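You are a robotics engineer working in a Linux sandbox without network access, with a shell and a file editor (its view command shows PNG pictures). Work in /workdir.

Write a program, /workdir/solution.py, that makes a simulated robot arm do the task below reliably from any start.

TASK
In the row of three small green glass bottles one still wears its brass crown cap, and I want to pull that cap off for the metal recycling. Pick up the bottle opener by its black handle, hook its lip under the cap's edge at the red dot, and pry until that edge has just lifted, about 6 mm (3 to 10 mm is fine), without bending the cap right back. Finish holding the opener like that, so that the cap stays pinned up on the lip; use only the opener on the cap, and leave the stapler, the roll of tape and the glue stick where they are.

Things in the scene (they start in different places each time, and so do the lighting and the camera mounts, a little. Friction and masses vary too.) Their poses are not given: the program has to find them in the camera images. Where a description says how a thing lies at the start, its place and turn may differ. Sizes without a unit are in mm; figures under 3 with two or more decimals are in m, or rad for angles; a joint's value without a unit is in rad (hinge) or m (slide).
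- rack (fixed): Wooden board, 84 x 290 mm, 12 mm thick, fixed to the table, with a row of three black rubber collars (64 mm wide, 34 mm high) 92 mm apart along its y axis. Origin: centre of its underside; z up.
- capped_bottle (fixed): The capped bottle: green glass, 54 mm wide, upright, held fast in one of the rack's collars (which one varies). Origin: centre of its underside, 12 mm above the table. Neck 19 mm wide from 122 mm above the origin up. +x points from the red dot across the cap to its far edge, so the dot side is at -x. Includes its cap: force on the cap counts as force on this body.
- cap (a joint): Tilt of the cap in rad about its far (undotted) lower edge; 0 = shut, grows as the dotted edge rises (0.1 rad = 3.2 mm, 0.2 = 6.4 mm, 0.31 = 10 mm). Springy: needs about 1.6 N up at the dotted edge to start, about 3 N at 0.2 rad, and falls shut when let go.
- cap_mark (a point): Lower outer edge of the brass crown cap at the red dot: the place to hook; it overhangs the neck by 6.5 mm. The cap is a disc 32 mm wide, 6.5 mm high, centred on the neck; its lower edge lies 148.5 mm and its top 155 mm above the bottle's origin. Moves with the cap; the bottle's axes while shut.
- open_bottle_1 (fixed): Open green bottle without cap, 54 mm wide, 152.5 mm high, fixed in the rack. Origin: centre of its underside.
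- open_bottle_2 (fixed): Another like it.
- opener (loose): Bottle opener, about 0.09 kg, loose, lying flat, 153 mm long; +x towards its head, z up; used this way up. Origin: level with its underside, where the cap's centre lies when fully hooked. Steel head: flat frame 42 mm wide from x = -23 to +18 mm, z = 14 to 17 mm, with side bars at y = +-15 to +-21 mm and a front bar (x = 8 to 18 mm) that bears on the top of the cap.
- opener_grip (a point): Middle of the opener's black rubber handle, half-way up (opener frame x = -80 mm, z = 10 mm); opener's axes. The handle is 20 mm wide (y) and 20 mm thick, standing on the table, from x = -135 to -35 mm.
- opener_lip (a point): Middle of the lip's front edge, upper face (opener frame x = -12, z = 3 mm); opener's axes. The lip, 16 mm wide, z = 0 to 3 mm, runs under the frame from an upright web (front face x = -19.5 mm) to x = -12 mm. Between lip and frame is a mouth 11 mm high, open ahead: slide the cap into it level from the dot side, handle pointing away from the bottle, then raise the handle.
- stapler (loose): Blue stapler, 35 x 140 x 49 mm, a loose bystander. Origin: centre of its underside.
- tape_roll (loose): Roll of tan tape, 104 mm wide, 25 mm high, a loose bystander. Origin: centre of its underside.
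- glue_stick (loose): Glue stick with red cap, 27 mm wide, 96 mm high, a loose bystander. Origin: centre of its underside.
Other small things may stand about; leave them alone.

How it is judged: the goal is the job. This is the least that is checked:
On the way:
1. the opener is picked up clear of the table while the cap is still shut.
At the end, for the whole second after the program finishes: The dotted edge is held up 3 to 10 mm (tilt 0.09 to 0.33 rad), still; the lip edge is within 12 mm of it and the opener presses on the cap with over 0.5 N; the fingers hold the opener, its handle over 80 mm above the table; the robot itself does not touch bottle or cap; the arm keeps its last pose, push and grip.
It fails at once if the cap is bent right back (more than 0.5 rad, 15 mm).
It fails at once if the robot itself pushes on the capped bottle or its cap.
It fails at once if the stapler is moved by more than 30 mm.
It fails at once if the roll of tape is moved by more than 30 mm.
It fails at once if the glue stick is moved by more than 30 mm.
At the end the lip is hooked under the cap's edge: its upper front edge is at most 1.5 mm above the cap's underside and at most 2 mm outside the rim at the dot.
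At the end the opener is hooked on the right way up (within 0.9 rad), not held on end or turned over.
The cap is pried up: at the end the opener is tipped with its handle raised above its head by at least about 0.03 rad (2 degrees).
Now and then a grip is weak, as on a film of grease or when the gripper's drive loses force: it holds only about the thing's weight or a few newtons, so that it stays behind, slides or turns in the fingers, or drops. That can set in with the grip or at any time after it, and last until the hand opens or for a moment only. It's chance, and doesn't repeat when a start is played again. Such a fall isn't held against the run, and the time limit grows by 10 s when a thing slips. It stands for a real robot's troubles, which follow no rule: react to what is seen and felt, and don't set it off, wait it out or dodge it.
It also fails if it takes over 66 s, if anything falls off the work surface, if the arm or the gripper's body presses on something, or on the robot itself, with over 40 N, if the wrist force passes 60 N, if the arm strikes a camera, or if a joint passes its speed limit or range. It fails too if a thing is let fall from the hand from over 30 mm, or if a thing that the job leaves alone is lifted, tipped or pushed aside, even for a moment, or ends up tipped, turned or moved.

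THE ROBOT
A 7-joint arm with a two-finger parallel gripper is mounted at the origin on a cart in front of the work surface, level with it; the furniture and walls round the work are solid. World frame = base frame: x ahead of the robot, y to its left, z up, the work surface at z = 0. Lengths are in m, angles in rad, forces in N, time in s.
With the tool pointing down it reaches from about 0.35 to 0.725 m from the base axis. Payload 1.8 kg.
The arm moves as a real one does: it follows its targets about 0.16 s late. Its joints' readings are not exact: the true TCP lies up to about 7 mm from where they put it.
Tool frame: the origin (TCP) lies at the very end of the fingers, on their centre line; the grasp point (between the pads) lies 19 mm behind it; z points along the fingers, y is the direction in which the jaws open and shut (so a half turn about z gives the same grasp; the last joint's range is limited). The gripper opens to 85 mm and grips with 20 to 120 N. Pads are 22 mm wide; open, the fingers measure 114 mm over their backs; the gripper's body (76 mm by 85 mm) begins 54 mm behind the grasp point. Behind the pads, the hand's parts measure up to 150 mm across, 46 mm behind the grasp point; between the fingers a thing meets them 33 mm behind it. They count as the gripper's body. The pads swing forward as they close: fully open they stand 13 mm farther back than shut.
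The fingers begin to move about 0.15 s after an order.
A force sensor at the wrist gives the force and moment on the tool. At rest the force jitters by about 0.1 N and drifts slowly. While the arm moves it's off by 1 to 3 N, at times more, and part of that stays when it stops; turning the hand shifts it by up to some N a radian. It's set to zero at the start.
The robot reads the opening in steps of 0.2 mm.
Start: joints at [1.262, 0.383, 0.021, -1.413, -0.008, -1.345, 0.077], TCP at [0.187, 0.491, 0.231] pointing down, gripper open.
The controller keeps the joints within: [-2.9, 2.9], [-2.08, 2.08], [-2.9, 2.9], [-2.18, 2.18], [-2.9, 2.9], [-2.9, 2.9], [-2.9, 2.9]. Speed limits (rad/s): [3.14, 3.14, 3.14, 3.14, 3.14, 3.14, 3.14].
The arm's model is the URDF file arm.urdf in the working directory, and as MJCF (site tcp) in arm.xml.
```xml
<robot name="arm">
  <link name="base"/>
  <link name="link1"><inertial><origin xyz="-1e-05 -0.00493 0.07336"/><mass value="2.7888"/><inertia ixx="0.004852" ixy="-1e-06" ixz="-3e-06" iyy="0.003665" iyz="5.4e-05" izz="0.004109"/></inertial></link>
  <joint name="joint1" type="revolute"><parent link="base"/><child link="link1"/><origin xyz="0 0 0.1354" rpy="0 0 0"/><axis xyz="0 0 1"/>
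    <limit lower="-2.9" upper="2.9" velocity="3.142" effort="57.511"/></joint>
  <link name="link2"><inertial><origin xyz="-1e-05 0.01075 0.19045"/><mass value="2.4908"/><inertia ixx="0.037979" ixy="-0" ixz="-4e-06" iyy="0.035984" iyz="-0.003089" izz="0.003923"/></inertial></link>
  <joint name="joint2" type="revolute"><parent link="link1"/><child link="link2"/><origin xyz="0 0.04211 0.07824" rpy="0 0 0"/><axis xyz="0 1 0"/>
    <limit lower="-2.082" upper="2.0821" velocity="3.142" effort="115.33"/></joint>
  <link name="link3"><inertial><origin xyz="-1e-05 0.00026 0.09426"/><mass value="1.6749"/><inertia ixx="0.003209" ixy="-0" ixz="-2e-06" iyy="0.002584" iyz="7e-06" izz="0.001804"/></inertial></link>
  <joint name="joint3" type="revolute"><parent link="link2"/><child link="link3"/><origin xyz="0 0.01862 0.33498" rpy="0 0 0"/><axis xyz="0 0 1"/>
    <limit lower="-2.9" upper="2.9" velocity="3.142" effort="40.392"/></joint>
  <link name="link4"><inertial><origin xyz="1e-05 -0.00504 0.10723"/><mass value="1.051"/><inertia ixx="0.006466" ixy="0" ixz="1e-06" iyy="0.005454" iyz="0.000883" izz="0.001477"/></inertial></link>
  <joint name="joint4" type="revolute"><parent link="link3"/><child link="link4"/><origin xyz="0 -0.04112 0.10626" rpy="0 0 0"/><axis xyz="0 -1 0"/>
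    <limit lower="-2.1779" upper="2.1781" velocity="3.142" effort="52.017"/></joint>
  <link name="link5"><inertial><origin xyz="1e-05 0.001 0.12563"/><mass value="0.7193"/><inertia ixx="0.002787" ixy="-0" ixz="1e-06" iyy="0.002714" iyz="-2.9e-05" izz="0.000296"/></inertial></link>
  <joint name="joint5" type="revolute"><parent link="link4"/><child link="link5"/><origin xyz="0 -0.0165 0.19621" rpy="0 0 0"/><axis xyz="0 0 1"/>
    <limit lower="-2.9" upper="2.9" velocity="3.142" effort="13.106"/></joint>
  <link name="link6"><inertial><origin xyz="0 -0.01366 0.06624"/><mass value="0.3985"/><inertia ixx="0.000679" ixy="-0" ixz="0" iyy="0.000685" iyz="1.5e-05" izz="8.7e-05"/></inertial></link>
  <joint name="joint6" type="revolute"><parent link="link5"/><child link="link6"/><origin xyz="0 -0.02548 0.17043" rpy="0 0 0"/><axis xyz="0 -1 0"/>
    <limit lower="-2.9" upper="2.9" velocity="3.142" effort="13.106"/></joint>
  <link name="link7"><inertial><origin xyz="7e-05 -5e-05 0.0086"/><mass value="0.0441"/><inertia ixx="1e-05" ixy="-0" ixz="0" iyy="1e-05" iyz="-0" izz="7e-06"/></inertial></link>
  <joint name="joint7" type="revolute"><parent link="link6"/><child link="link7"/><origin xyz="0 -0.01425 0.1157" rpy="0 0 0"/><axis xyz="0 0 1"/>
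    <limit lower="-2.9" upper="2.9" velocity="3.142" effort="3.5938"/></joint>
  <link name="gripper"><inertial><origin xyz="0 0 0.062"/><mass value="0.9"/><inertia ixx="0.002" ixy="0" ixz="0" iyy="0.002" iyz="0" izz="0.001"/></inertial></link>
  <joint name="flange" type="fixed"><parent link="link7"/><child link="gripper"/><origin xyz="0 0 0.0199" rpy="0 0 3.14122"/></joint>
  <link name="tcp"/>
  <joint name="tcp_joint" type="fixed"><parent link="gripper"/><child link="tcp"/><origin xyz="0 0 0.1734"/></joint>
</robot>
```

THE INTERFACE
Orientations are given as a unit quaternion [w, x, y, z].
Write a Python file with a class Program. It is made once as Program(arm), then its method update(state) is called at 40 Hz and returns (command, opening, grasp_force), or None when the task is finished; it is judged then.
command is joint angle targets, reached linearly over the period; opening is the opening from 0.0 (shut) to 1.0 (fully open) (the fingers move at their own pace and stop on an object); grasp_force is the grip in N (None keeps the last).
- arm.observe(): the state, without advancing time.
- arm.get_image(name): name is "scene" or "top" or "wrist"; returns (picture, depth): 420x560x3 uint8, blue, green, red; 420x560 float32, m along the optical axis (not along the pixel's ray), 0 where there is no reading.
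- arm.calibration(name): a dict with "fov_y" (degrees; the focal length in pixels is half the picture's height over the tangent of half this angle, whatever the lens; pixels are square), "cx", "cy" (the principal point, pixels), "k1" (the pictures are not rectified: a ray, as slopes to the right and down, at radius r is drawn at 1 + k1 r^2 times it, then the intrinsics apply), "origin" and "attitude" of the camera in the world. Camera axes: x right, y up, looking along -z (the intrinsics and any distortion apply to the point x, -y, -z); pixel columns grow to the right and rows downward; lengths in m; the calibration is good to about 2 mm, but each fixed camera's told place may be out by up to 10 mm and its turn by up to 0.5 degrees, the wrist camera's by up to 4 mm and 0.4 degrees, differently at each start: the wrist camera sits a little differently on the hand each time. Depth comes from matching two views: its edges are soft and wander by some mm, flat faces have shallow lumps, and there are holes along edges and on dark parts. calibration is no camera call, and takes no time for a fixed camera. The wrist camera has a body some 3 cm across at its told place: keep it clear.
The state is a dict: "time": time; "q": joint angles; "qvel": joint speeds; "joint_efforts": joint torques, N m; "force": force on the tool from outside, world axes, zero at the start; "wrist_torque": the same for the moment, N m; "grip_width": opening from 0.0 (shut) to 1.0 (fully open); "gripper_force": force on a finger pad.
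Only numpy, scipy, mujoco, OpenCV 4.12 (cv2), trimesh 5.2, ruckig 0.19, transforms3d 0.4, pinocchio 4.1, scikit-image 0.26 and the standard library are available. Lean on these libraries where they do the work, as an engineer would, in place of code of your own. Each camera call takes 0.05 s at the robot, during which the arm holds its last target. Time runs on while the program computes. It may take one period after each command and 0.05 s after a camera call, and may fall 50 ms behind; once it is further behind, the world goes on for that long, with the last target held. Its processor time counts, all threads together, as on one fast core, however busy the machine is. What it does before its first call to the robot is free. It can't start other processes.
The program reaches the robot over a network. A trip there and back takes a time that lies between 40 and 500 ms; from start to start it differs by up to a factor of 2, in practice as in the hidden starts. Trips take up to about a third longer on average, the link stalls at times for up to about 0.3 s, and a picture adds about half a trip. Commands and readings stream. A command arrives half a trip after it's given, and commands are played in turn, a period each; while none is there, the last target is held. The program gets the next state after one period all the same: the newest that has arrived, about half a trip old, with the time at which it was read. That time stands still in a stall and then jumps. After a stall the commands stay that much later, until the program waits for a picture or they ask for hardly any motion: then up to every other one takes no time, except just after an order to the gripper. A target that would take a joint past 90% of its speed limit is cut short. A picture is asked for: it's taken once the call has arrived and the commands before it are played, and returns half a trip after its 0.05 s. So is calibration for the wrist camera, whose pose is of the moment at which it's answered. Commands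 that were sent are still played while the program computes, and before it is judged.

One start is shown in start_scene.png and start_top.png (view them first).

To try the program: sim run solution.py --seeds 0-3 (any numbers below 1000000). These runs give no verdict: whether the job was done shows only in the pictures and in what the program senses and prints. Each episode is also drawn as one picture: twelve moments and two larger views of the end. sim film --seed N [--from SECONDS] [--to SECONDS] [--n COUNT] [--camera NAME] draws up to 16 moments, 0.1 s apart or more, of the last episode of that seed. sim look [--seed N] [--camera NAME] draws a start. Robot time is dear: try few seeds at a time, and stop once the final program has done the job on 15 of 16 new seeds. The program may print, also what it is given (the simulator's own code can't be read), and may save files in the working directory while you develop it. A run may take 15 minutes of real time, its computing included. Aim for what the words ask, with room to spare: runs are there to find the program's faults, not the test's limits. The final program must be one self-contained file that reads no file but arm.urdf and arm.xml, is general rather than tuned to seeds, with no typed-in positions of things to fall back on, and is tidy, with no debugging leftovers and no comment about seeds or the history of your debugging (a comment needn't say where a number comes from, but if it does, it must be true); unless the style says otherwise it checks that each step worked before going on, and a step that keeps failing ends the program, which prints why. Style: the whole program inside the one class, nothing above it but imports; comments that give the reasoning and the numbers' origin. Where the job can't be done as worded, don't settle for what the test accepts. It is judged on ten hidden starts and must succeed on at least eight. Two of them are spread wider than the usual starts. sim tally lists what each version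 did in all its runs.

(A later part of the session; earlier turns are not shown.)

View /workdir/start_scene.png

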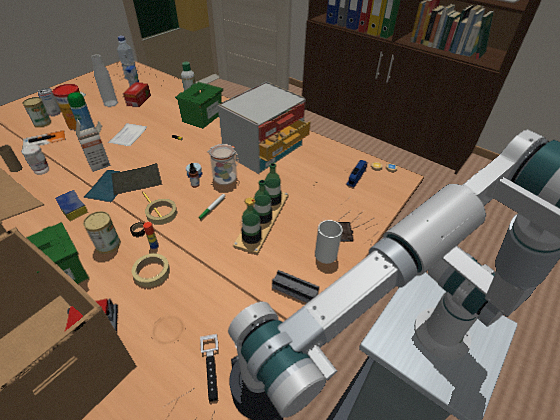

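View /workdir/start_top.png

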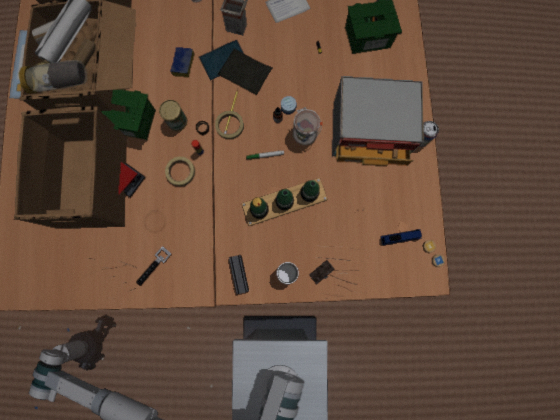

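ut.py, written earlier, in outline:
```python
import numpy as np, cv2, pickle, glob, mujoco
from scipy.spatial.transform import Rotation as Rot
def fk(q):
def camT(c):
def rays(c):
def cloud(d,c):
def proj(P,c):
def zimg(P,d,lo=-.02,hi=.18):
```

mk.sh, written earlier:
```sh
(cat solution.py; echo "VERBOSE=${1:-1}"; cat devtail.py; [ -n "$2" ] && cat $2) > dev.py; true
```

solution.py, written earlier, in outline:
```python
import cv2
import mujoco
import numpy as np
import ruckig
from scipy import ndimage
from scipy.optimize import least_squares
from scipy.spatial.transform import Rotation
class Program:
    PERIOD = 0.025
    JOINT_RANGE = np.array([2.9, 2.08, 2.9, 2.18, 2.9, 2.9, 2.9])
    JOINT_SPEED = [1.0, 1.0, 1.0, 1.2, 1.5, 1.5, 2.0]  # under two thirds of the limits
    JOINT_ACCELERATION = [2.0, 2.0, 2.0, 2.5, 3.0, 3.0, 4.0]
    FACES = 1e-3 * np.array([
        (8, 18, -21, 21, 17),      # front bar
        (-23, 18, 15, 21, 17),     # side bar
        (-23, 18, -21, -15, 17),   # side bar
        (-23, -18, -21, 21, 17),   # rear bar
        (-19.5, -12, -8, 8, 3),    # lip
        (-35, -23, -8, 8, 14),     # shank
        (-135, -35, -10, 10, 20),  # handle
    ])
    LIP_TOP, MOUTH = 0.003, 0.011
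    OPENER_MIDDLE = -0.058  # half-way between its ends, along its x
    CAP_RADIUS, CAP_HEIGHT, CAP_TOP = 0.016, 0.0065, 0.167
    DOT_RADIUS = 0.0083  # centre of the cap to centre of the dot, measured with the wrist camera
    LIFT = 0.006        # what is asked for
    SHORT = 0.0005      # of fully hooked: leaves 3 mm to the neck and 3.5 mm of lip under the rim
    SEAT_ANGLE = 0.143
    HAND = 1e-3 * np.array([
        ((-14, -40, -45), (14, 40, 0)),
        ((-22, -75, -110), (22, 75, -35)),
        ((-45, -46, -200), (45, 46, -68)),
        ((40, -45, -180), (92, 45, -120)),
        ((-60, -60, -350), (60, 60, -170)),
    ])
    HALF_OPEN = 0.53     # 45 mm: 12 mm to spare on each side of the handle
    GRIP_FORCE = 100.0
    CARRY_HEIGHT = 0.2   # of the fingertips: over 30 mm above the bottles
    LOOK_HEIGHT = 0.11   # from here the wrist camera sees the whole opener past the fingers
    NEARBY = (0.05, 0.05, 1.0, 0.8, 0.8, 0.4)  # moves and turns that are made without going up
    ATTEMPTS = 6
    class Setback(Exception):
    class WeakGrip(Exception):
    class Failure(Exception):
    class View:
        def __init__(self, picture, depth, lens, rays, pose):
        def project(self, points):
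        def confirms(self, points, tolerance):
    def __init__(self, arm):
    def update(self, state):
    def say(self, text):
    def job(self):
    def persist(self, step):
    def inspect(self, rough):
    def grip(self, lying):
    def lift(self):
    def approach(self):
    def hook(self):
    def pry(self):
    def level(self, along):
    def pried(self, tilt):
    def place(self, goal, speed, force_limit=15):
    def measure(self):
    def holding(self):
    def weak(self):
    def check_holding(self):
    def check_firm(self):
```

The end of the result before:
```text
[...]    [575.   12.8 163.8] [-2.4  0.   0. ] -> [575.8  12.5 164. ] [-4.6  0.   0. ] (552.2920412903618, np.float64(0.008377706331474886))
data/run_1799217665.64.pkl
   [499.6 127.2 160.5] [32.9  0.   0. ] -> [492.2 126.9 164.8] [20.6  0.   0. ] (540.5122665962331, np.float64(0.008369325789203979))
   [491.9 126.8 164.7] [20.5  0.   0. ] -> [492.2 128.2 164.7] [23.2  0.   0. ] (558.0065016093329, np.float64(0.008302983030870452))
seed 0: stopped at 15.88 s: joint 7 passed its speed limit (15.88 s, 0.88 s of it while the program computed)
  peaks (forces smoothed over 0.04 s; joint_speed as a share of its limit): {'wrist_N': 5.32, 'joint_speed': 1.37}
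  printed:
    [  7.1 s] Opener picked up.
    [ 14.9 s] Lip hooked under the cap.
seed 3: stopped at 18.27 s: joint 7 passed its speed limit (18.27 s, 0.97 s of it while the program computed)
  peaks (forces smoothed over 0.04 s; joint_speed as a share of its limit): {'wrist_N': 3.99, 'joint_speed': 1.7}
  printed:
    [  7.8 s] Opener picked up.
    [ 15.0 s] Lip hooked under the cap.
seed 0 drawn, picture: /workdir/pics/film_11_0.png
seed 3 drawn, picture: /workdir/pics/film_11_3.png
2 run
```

```bash
cd /workdir; sim film --seed 0 --from 14.4 --to 15.9 --n 16 --camera wrist; python - <<'E'
from ut import *
for f in sorted(glob.glob('data/run_*')):
    log,sn,ms=pickle.load(open(f,'rb'))
    t=np.array([l[0]['time'] for l in log]); V=np.array([l[0]['qvel'] for l in log]); Q=np.array([l[1] for l in log]); k=t>t[-1]-4
    print(f,abs(V[k]).max(0),abs(np.diff(Q[k],axis=0)).max(0)*40)
E
```

```text
picture: /workdir/pics/part_0_0.png
data/run_1799217609.63.pkl [0.0513 0.2012 0.0393 0.3623 0.1092 0.412  0.0846] [0.0502 0.2064 0.0383 0.3674 0.112  0.4188 0.0936]
data/run_1799217627.98.pkl [0.1044 0.1748 0.0754 0.3092 0.0234 0.3891 0.1041] [0.1085 0.1769 0.0752 0.3115 0.0133 0.3956 0.063 ]
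data/run_1799217665.64.pkl [0.0384 0.1659 0.046  0.2577 0.0411 0.3517 0.0398] [0.0362 0.1688 0.0453 0.2597 0.0395 0.3603 0.0429]
```

View /workdir/pics/part_0_0.png

View /workdir/pics/film_11_3.png

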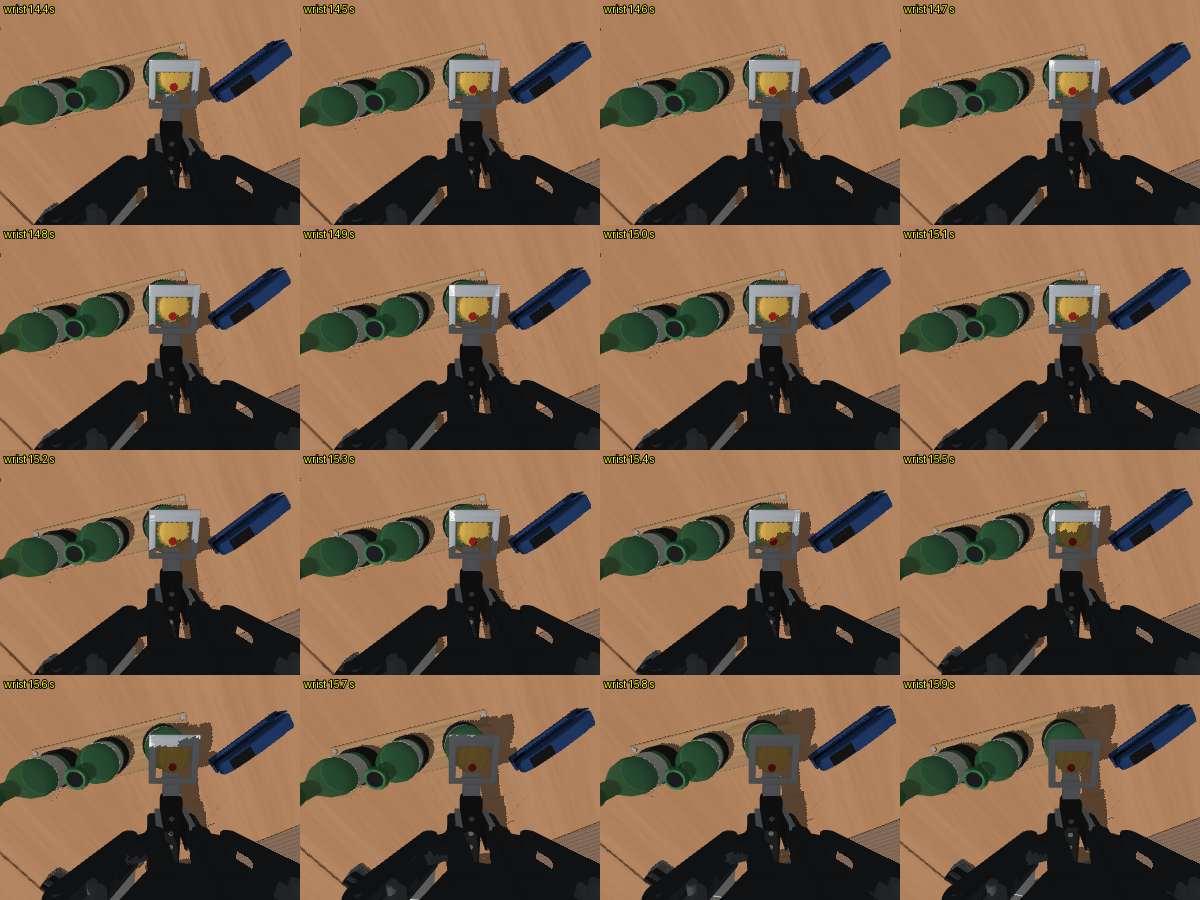

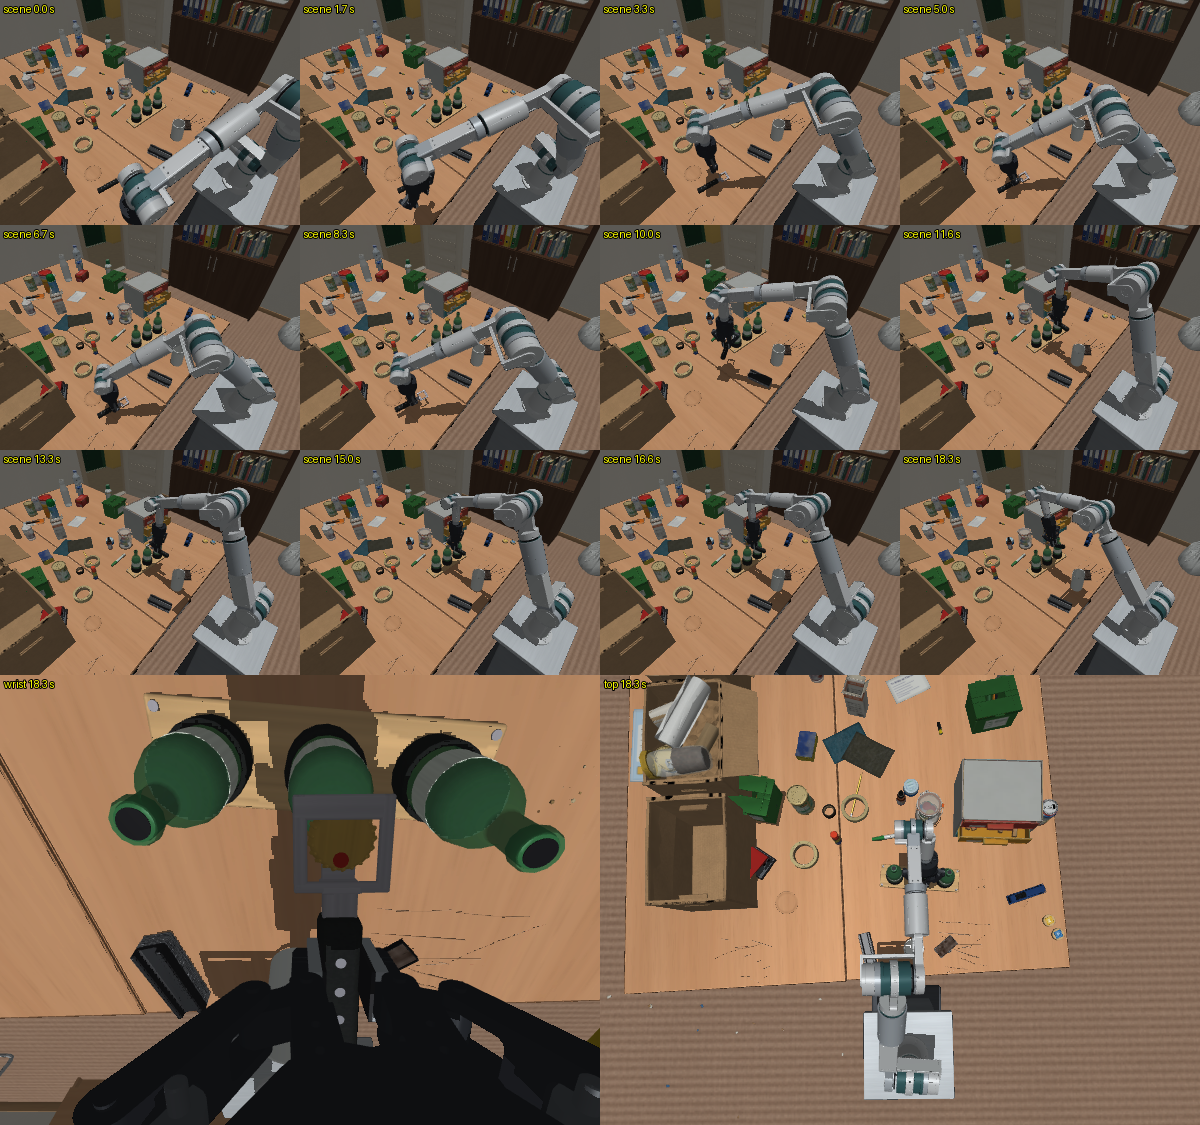

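```bash
cd /workdir; sim film --seed 3 --from 17.95 --to 18.3 --n 4 --camera wrist; sim film --seed 0 --from 15.55 --to 15.9 --n 4 --camera wrist; python -c "
import cv2,glob
for f in sorted(glob.glob('pics/part*')): print(f,cv2.imread(f).shape)
"
```

```text
picture: /workdir/pics/part_1_3.png
picture: /workdir/pics/part_2_0.png
pics/part_0_0.png (900, 1200, 3)
pics/part_1_3.png (900, 1200, 3)
pics/part_2_0.png (900, 1200, 3)
```

View /workdir/pics/part_1_3.png

View /workdir/pics/part_2_0.png

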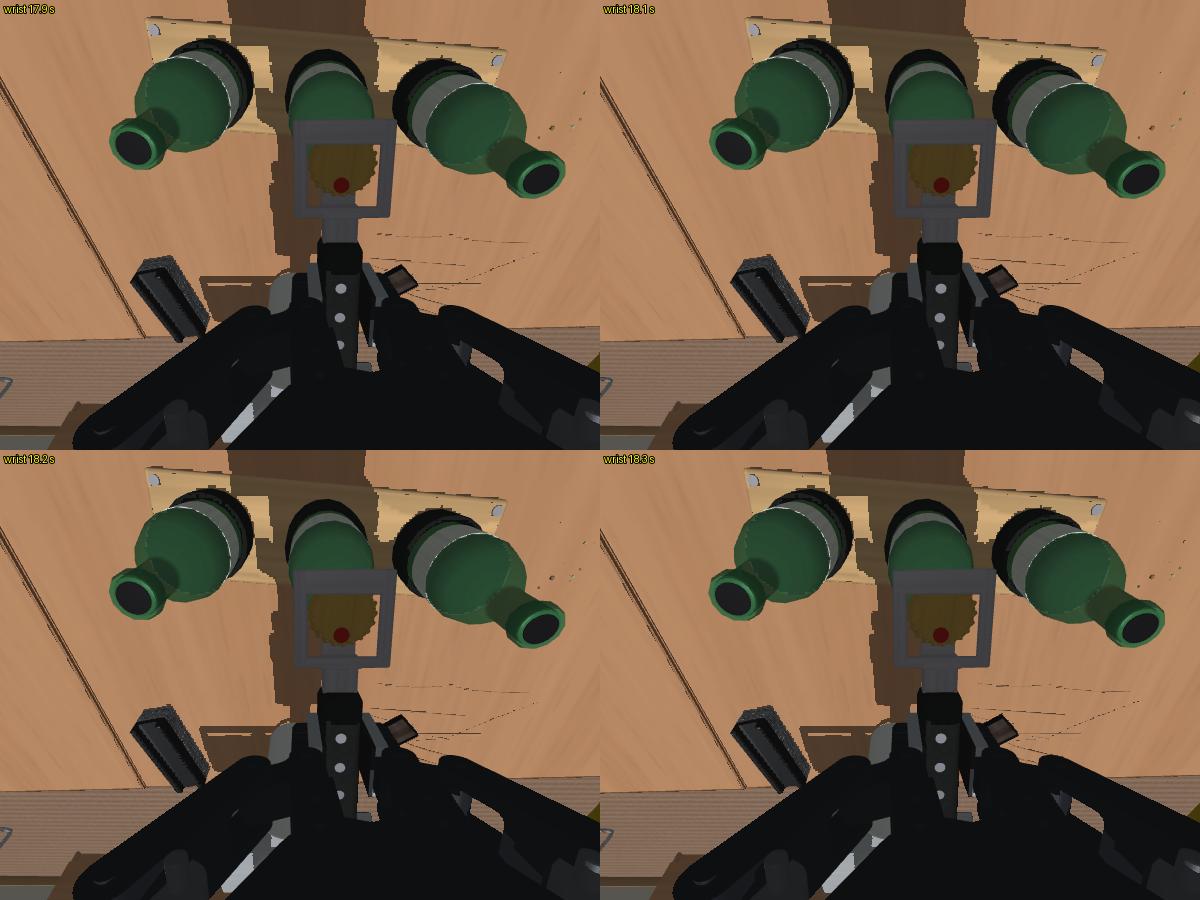

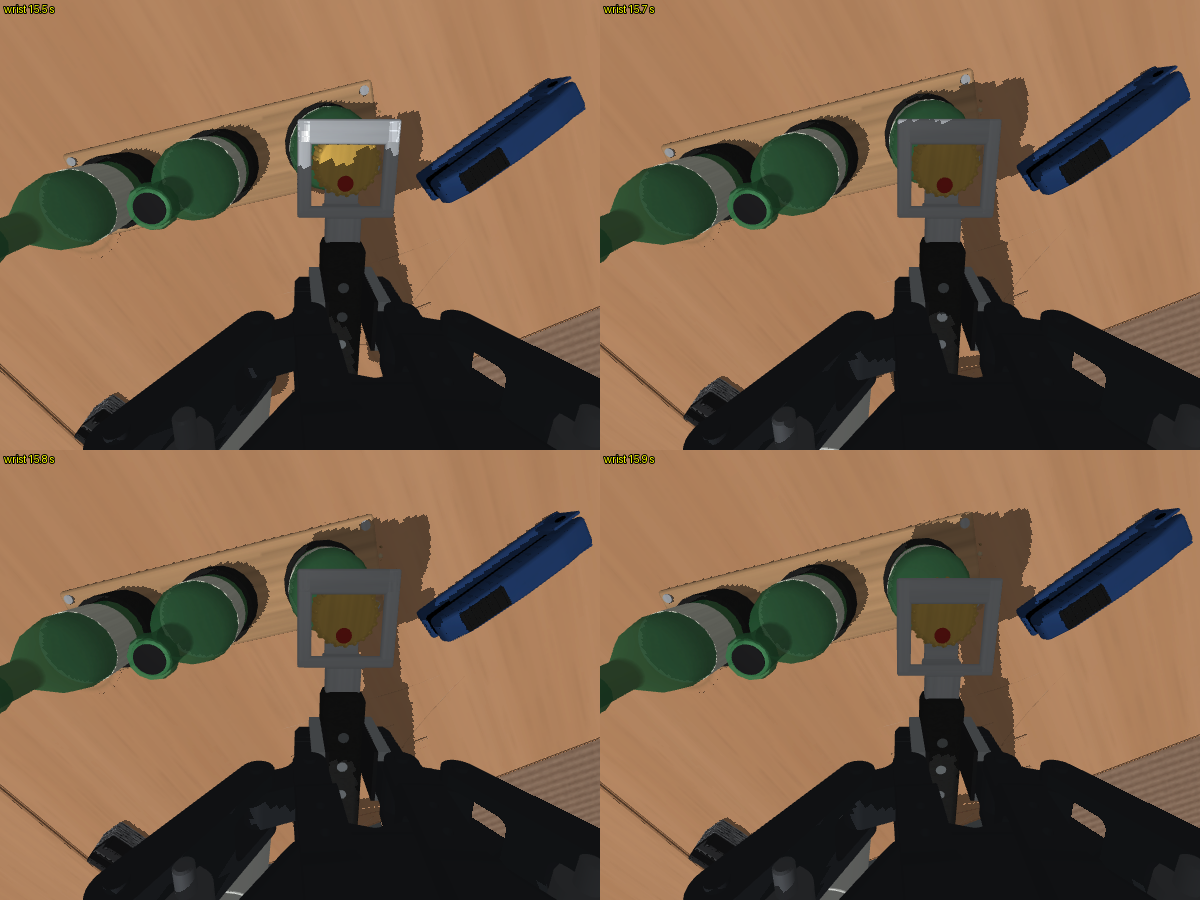

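```bash
cd /workdir; cat > col.py <<'E'
import mujoco, numpy as np, collections
from scipy.spatial.transform import Rotation as Rot
from solution import Program
print(mujoco.__version__)
P=Program.pose
def box(n,x0,x1,y0,y1,z0,z1): return f'<geom name="{n}" type="box" pos="{(x0+x1)/2e3} {(y0+y1)/2e3} {(z0+z1)/2e3}" size="{(x1-x0)/2e3} {(y1-y0)/2e3} {(z1-z0)/2e3}"/>'
for flags in ('multiccd="enable"','multiccd="disable"','nativeccd="disable" multiccd="enable"'):
    xml=f'''<mujoco><option><flag {flags}/></option><worldbody><body pos=".6 .1 .16"><geom name="neck" type="cylinder" size=".0095 .015" pos="0 0 -.0115"/><body pos=".016 0 0"><joint axis="0 1 0"/><geom name="cap" type="cylinder" size=".016 .00325" pos="-.016 0 .00325"/></body></body>
    <body><freejoint/>{box("bar",8,18,-21,21,14,17)}{box("s1",-23,18,15,21,14,17)}{box("s2",-23,18,-21,-15,14,17)}{box("lip",-19.5,-12,-8,8,0,3)}{box("web",-23,-19.5,-8,8,0,14)}</body></worldbody></mujoco>'''
    m=mujoco.MjModel.from_xml_string(xml); d=mujoco.MjData(m); rng=np.random.default_rng(0)
    for delta in (0.0,.03,.08,.12,.143,.15):
        bad=collections.Counter(); n=collections.Counter(); ex=None
        for i in range(40000):
            th=rng.uniform(0,.2)
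            T=P((.6,.1,.16))@P((.016,0,0),pitch=th)@P((-.032,0,0),pitch=delta+rng.normal()*.002)@P((.0155+rng.normal()*5e-4,rng.normal()*5e-4,-.003+abs(rng.normal())*10**rng.uniform(-6,-3.7)),yaw=rng.normal()*.02,roll=rng.normal()*.004)
            d.qpos[0]=th; d.qpos[1:4]=T[:3,3]; d.qpos[4:]=Rot.from_matrix(T[:3,:3]).as_quat(scalar_first=True)
            mujoco.mj_kinematics(m,d); mujoco.mj_collision(m,d)
            for c in d.contact:
                k=m.geom(c.geom1).name+'-'+m.geom(c.geom2).name; n[k]+=1
                if c.dist<-.0015: bad[k]+=1; ex=(c.dist,c.frame[:3].round(2))
        print(flags,delta,dict(n),dict(bad),ex)
E
python col.py
```

```text
3.10.0
multiccd="enable" 0.0 {'neck-cap': 120036, 'cap-lip': 141161} {'neck-cap': 120036} (-0.002709445272925875, array([ 0.12, -0.  ,  0.99]))
multiccd="enable" 0.03 {'neck-cap': 120016, 'cap-lip': 192305} {'neck-cap': 120016} (-0.002659408908113177, array([ 0.13, -0.  ,  0.99]))
multiccd="enable" 0.08 {'neck-cap': 120065, 'cap-lip': 162253} {'neck-cap': 120065} (-0.0032863299127824154, array([ 0.03, -0.  ,  1.  ]))
multiccd="enable" 0.12 {'neck-cap': 120047, 'cap-lip': 137583} {'neck-cap': 120047} (-0.003377917852823782, array([ 0.02, -0.  ,  1.  ]))
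multiccd="enable" 0.143 {'neck-cap': 120063, 'cap-bar': 41348, 'cap-lip': 126960} {'neck-cap': 120063} (-0.003417319736942591, array([ 0.01, -0.  ,  1.  ]))
multiccd="enable" 0.15 {'neck-cap': 120054, 'cap-bar': 117491, 'cap-lip': 124106} {'neck-cap': 120054} (-0.0033834562817905817, array([ 0.02, -0.  ,  1.  ]))
multiccd="disable" 0.0 {'neck-cap': 40000, 'cap-lip': 39999} {'neck-cap': 40000} (-0.002709445272925875, array([ 0.12, -0.  ,  0.99]))
multiccd="disable" 0.03 {'neck-cap': 40000, 'cap-lip': 39634} {'neck-cap': 40000} (-0.002659408908113177, array([0.13, 0.  , 0.99]))
multiccd="disable" 0.08 {'neck-cap': 40000, 'cap-lip': 38755} {'neck-cap': 40000} (-0.0032863299127824154, array([ 0.03, -0.  ,  1.  ]))
multiccd="disable" 0.12 {'neck-cap': 40000, 'cap-lip': 38314} {'neck-cap': 40000} (-0.003377917852823782, array([ 0.02, -0.  ,  1.  ]))
multiccd="disable" 0.143 {'neck-cap': 40000, 'cap-bar': 13565, 'cap-lip': 38081} {'neck-cap': 40000} (-0.003417319736942591, array([0.01, 0.  , 1.  ]))
multiccd="disable" 0.15 {'neck-cap': 40000, 'cap-bar': 38845, 'cap-lip': 37975} {'neck-cap': 40000} (-0.0033834562817905817, array([ 0.02, -0.  ,  1.  ]))
nativeccd="disable" multiccd="enable" 0.0 {'neck-cap': 129517, 'cap-lip': 139995} {'neck-cap': 129517, 'cap-lip': 77} (-0.0027094452725110007, array([1.  , 0.02, 0.  ]))
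nativeccd="disable" multiccd="enable" 0.03 {'neck-cap': 129813, 'cap-lip': 191373} {'neck-cap': 129813, 'cap-lip': 5} (-0.002659408907677085, array([1.  , 0.02, 0.  ]))
nativeccd="disable" multiccd="enable" 0.08 {'neck-cap': 129426, 'cap-lip': 161442} {'neck-cap': 129426} (-0.003286329912740204, array([ 1.  , -0.01,  0.  ]))
nativeccd="disable" multiccd="enable" 0.12 {'neck-cap': 129571, 'cap-lip': 136376} {'neck-cap': 129571} (-0.0033779178528134143, array([ 1.  , -0.01,  0.  ]))
nativeccd="disable" multiccd="enable" 0.143 {'neck-cap': 129613, 'cap-bar': 39578, 'cap-lip': 125134} {'neck-cap': 129613} (-0.0034173197369389624, array([1., 0., 0.]))
nativeccd="disable" multiccd="enable" 0.15 {'neck-cap': 129533, 'cap-bar': 111574, 'cap-lip': 122312} {'neck-cap': 129533} (-0.00338345628178141, array([ 1.  , -0.01,  0.  ]))
```

```bash
cd /workdir; cat > exp_force.py <<'E'
B2=Program
class Program(B2):
    SEAT_ANGLE=.09
    def avg(s):
        F=[]
        for i in range(16):
            yield from s.tick(); F.append(np.r_[s.state['force'],s.state['wrist_torque']])
        return np.mean(F,0)
    def update(s,st):
        r=super().update(st)
        if not hasattr(s,'fh'): s.fh=open(f'data/stream_{_time.time():.2f}.txt','w'); print(s.fh.name)
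        print(*np.r_[st['time'],st['qvel'],st['force'],st['wrist_torque'],st['gripper_force'],st['grip_width']].round(4),file=s.fh,flush=True)
        return r
    def rep(s,tag):
        R=s.cap[:3,:3]
        o,l=yield from s.measure(); F=yield from s.avg()
        print(f'{s.state["time"]:.1f} {tag} cmd z {s.fk(s.target)[2,3]*1e3:.2f} enc {s.fk(s.state["q"])[2,3]*1e3:.2f} lift {l*1e3:.2f} delta {s.pitch_of(o)-np.arcsin(l/.032):.3f} opz {o[2,3]*1e3:.2f} opx {o[0,3]*1e3:.2f} lean {s.lean():.4f}',F[:3]@R,F[3:]@R)
    def pry(s):
        yield from s.rep('hooked')
        yield from super().pry()
        for dz in (0,0,0,0,0,0,1,1,-1,-1,0,0,0,0,0,0):
            yield from s.glide(s.pose((0,0,dz*1e-3))@s.fk(s.target),.02)
            yield from s.rep(dz)
            if s.state['time']>45: break
        for k in range(5):
            s.SEAT_ANGLE+=.015
            yield from s.place(s.pried(.19),.04)
            yield from s.rep(f'seat {s.SEAT_ANGLE:.3f}');yield from s.rep('  again')
E
sh mk.sh 0 exp_force.py; sim run dev.py --seeds 0,3
```

```text
seed 0: stopped at 52.73 s: joint 7 passed its speed limit (52.73 s, 1.26 s of it while the program computed)
  peaks (forces smoothed over 0.04 s; joint_speed as a share of its limit): {'wrist_N': 5.41, 'joint_speed': 1.2}
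  printed:
    data/stream_1799218812.01.txt
    [  7.0 s] Opener picked up.
    [ 15.6 s] Lip hooked under the cap.
    16.4 hooked cmd z 163.97 enc 163.95 lift -0.31 delta 0.009 opz -5.03 opx -0.42 lean 0.0032 [ 5.37 -3.16 -1.09] [-0.11 -0.19 -0.05]
    [ 19.6 s] Done: edge up by 5.1 mm, handle raised by 0.28 rad.
    21.7 0 cmd z 184.06 enc 184.06 lift 5.11 delta 0.123 opz -1.73 opx -2.05 lean -0.0024 [ 3.85 -2.49 -4.47] [-0.07 -0.21 -0.03]
    23.8 0 cmd z 184.06 enc 184.07 lift 5.07 delta 0.124 opz -1.78 opx -2.02 lean -0.0027 [ 3.79 -2.47 -4.44] [-0.07 -0.21 -0.03]
    26.0 0 cmd z 184.06 enc 184.05 lift 5.08 delta 0.124 opz -1.75 opx -2.05 lean -0.0033 [ 3.79 -2.5  -4.47] [-0.07 -0.21 -0.03]
    28.1 0 cmd z 184.06 enc 184.07 lift 5.08 delta 0.124 opz -1.81 opx -2.03 lean -0.0030 [ 3.82 -2.58 -4.45] [-0.08 -0.21 -0.03]
    30.1 0 cmd z 184.06 enc 184.06 lift 5.12 delta 0.123 opz -1.76 opx -2.09 lean -0.0031 [ 3.87 -2.58 -4.46] [-0.07 -0.21 -0.03]
    32.3 0 cmd z 184.06 enc 184.06 lift 5.08 delta 0.123 opz -1.80 opx -2.04 lean -0.0027 [ 3.89 -2.52 -4.41] [-0.07 -0.21 -0.03]
    33.5 1 cmd z 185.06 enc 184.85 lift 5.93 delta 0.099 opz -0.98 opx -1.87 lean -0.0051 [ 4.42 -2.38 -4.68] [-0.02 -0.32 -0.03]
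    34.8 1 cmd z 186.06 enc 185.62 lift 6.70 delta 0.073 opz -0.32 opx -1.63 lean -0.0033 [ 4.65 -2.62 -5.03] [-0.04 -0.37 -0.03]
    36.0 -1 cmd z 185.06 enc 185.30 lift 6.43 delta 0.081 opz -0.50 opx -1.48 lean -0.0042 [ 3.64 -3.17 -4.58] [-0.13 -0.16 -0.02]
    37.3 -1 cmd z 184.06 enc 184.36 lift 6.05 delta 0.089 opz -1.06 opx -1.49 lean -0.0002 [ 4.9  -2.98 -3.53] [-0.13 -0.4  -0.03]
    38.2 0 cmd z 184.06 enc 184.37 lift 5.79 delta 0.098 opz -1.20 opx -1.80 lean -0.0008 [ 4.71 -3.25 -3.42] [-0.15 -0.36 -0.02]
    39.0 0 cmd z 184.06 enc 184.37 lift 5.51 delta 0.107 opz -1.35 opx -1.85 lean -0.0012 [ 4.82 -3.2  -3.46] [-0.15 -0.36 -0.03]
    39.9 0 cmd z 184.06 enc 184.36 lift 5.54 delta 0.106 opz -1.29 opx -1.80 lean -0.0005 [ 4.79 -3.17 -3.38] [-0.15 -0.36 -0.02]
    40.8 0 cmd z 184.06 enc 184.37 lift 5.69 delta 0.101 opz -1.20 opx -1.79 lean -0.0006 [ 4.76 -3.14 -3.42] [-0.15 -0.36 -0.03]
    41.7 0 cmd z 184.06 enc 184.37 lift 5.82 delta 0.097 opz -1.16 opx -1.62 lean -0.0006 [ 4.74 -3.04 -3.44] [-0.14 -0.36 -0.03]
    42.6 0 cmd z 184.06 enc 184.36 lift 5.73 delta 0.100 opz -1.29 opx -1.61 lean -0.0010 [ 4.76 -3.08 -3.42] [-0.14 -0.36 -0.02]
    44.0 seat 0.105 cmd z 184.81 enc 184.64 lift 4.78 delta 0.148 opz -2.20 opx -2.26 lean -0.0019 [ 3.51 -2.91 -4.48] [-0.11 -0.18 -0.03]
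    44.9   again cmd z 184.81 enc 184.72 lift 5.33 delta 0.130 opz -1.90 opx -1.59 lean -0.0026 [ 4.01 -2.62 -4.81] [-0.03 -0.27 -0.03]
    46.8 seat 0.120 cmd z 185.87 enc 185.96 lift 5.90 delta 0.124 opz -1.42 opx -1.63 lean -0.0027 [ 4.31 -3.18 -4.48] [-0.17 -0.36 -0.02]
    47.6   again cmd z 185.87 enc 186.00 lift 6.18 delta 0.115 opz -1.25 opx -1.42 lean -0.0021 [ 4.19 -3.31 -4.32] [-0.2  -0.34 -0.01]
    49.3 seat 0.135 cmd z 186.25 enc 186.23 lift 5.66 delta 0.147 opz -1.90 opx -1.98 lean -0.0014 [ 4.51 -2.91 -3.76] [-0.11 -0.39 -0.02]
    50.3   again cmd z 186.25 enc 186.21 lift 5.47 delta 0.154 opz -1.93 opx -2.17 lean -0.0016 [ 4.46 -2.63 -3.83] [-0.06 -0.37 -0.02]
    51.5 seat 0.150 cmd z 187.00 enc 186.92 lift 5.74 delta 0.160 opz -2.12 opx -1.88 lean -0.0017 [ 3.68 -2.49 -4.7 ] [-0.02 -0.29 -0.03]
    52.4   again cmd z 187.00 enc 186.94 lift 5.68 delta 0.163 opz -2.16 opx -1.82 lean -0.0037 [ 3.79 -2.6  -4.9 ] [-0.04 -0.29 -0.03]
seed 3: ran (46.17 s, 1.38 s of it while the program computed)
  peaks (forces smoothed over 0.04 s; joint_speed as a share of its limit): {'wrist_N': 4.25, 'joint_speed': 0.65}
  printed:
    data/stream_1799218812.42.txt
    [  7.7 s] Opener picked up.
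    [ 15.1 s] Lip hooked under the cap.
    15.9 hooked cmd z 163.85 enc 163.86 lift -0.39 delta 0.014 opz -5.10 opx -0.36 lean -0.0007 [ 0.07 -1.1  -1.4 ] [-0.03 -0.   -0.01]
    [ 18.9 s] Done: edge up by 5.8 mm, handle raised by 0.29 rad.
    19.8 0 cmd z 183.72 enc 183.73 lift 5.76 delta 0.104 opz -1.26 opx -1.93 lean -0.0068 [-0.89 -1.11 -4.18] [-0.03 -0.01 -0.  ]
    20.6 0 cmd z 183.72 enc 183.74 lift 5.85 delta 0.102 opz -1.27 opx -1.84 lean -0.0068 [-0.99 -1.02 -4.18] [-0.02 -0.    0.  ]
    21.5 0 cmd z 183.72 enc 183.72 lift 5.62 delta 0.109 opz -1.33 opx -1.81 lean -0.0066 [-0.94 -1.01 -4.22] [-0.02 -0.    0.  ]
    22.3 0 cmd z 183.72 enc 183.73 lift 5.71 delta 0.105 opz -1.35 opx -1.76 lean -0.0061 [-0.92 -1.05 -4.14] [-0.02 -0.   -0.  ]
    23.2 0 cmd z 183.72 enc 183.73 lift 5.46 delta 0.113 opz -1.41 opx -1.88 lean -0.0062 [-0.87 -0.98 -4.15] [-0.02 -0.    0.  ]
    24.1 0 cmd z 183.72 enc 183.73 lift 5.54 delta 0.113 opz -1.40 opx -1.66 lean -0.0079 [-0.87 -0.88 -4.12] [-0.02 -0.    0.  ]
    25.4 1 cmd z 184.72 enc 184.51 lift 6.58 delta 0.077 opz -0.51 opx -1.49 lean -0.0063 [ 0.08 -0.82 -4.56] [-0.02 -0.22 -0.  ]
    26.7 1 cmd z 185.72 enc 185.19 lift 7.13 delta 0.063 opz 0.05 opx -1.80 lean -0.0085 [-0.03 -0.79 -4.75] [-0.02 -0.22 -0.  ]
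    27.9 -1 cmd z 184.72 enc 185.23 lift 7.65 delta 0.043 opz 0.47 opx -1.45 lean -0.0071 [-1.25 -1.08 -4.71] [-0.04  0.02 -0.  ]
    29.1 -1 cmd z 183.72 enc 184.08 lift 6.42 delta 0.078 opz -0.64 opx -1.57 lean -0.0028 [ 0.23 -0.96 -3.3 ] [-0.04 -0.23 -0.01]
    30.0 0 cmd z 183.72 enc 184.07 lift 6.33 delta 0.082 opz -0.71 opx -1.65 lean -0.0037 [ 0.26 -0.89 -3.22] [-0.04 -0.23 -0.  ]
    30.8 0 cmd z 183.72 enc 184.07 lift 6.28 delta 0.084 opz -0.76 opx -1.53 lean -0.0038 [ 0.18 -0.91 -3.05] [-0.04 -0.23 -0.  ]
    31.7 0 cmd z 183.72 enc 184.07 lift 6.48 delta 0.077 opz -0.70 opx -1.54 lean -0.0031 [ 0.21 -0.8  -3.1 ] [-0.03 -0.23 -0.  ]
    32.5 0 cmd z 183.72 enc 184.07 lift 6.25 delta 0.084 opz -0.77 opx -1.61 lean -0.0030 [ 0.13 -0.92 -3.03] [-0.04 -0.23 -0.  ]
    33.3 0 cmd z 183.72 enc 184.07 lift 6.26 delta 0.084 opz -0.77 opx -1.64 lean -0.0032 [ 0.16 -0.87 -3.04] [-0.03 -0.23  0.  ]
    34.2 0 cmd z 183.72 enc 184.06 lift 6.17 delta 0.087 opz -0.81 opx -1.62 lean -0.0036 [ 0.14 -0.87 -3.06] [-0.03 -0.23 -0.01]
    35.6 seat 0.105 cmd z 183.96 enc 183.89 lift 4.74 delta 0.153 opz -2.38 opx -2.27 lean -0.0081 [-1.18 -1.07 -3.96] [-0.05 -0.02  0.  ]
    36.4   again cmd z 183.96 enc 183.90 lift 5.25 delta 0.135 opz -1.96 opx -1.76 lean -0.0077 [-1.1  -1.06 -3.89] [-0.04 -0.02 -0.  ]
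    37.6 seat 0.120 cmd z 184.92 enc 184.94 lift 6.34 delta 0.109 opz -1.24 opx -1.41 lean -0.0067 [-0.49 -1.06 -4.07] [-0.06 -0.14  0.  ]
    38.4   again cmd z 184.92 enc 184.95 lift 6.31 delta 0.109 opz -1.25 opx -1.36 lean -0.0061 [-0.15 -1.23 -4.3 ] [-0.08 -0.23  0.  ]
    39.6 seat 0.135 cmd z 185.37 enc 185.39 lift 5.95 delta 0.136 opz -1.58 opx -1.78 lean -0.0042 [-0.34 -0.73 -2.77] [-0.   -0.18 -0.01]
    40.5   again cmd z 185.37 enc 185.37 lift 5.83 delta 0.140 opz -1.77 opx -1.71 lean -0.0045 [-0.48 -0.79 -2.67] [-0.   -0.17 -0.  ]
    41.9 seat 0.150 cmd z 186.07 enc 186.00 lift 5.90 delta 0.154 opz -1.92 opx -1.85 lean -0.0044 [-0.14 -0.8  -3.52] [-0.01 -0.26 -0.  ]
    42.7   again cmd z 186.07 enc 186.02 lift 6.12 delta 0.148 opz -1.85 opx -1.74 lean -0.0051 [-0.15 -0.8  -3.45] [-0.01 -0.26  0.  ]
    44.0 seat 0.165 cmd z 186.55 enc 186.61 lift 6.10 delta 0.161 opz -1.94 opx -1.82 lean -0.0033 [-0.52 -0.34 -2.69] [ 0.08 -0.23 -0.01]
    44.8   again cmd z 186.55 enc 186.57 lift 6.15 delta 0.158 opz -1.92 opx -1.86 lean -0.0022 [-0.54 -0.29 -2.54] [ 0.08 -0.23 -0.01]
    data/run_1799218966.79.pkl
seed 0 drawn, picture: /workdir/pics/film_13_0.png
seed 3 drawn, picture: /workdir/pics/film_13_3.png
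2 run
```

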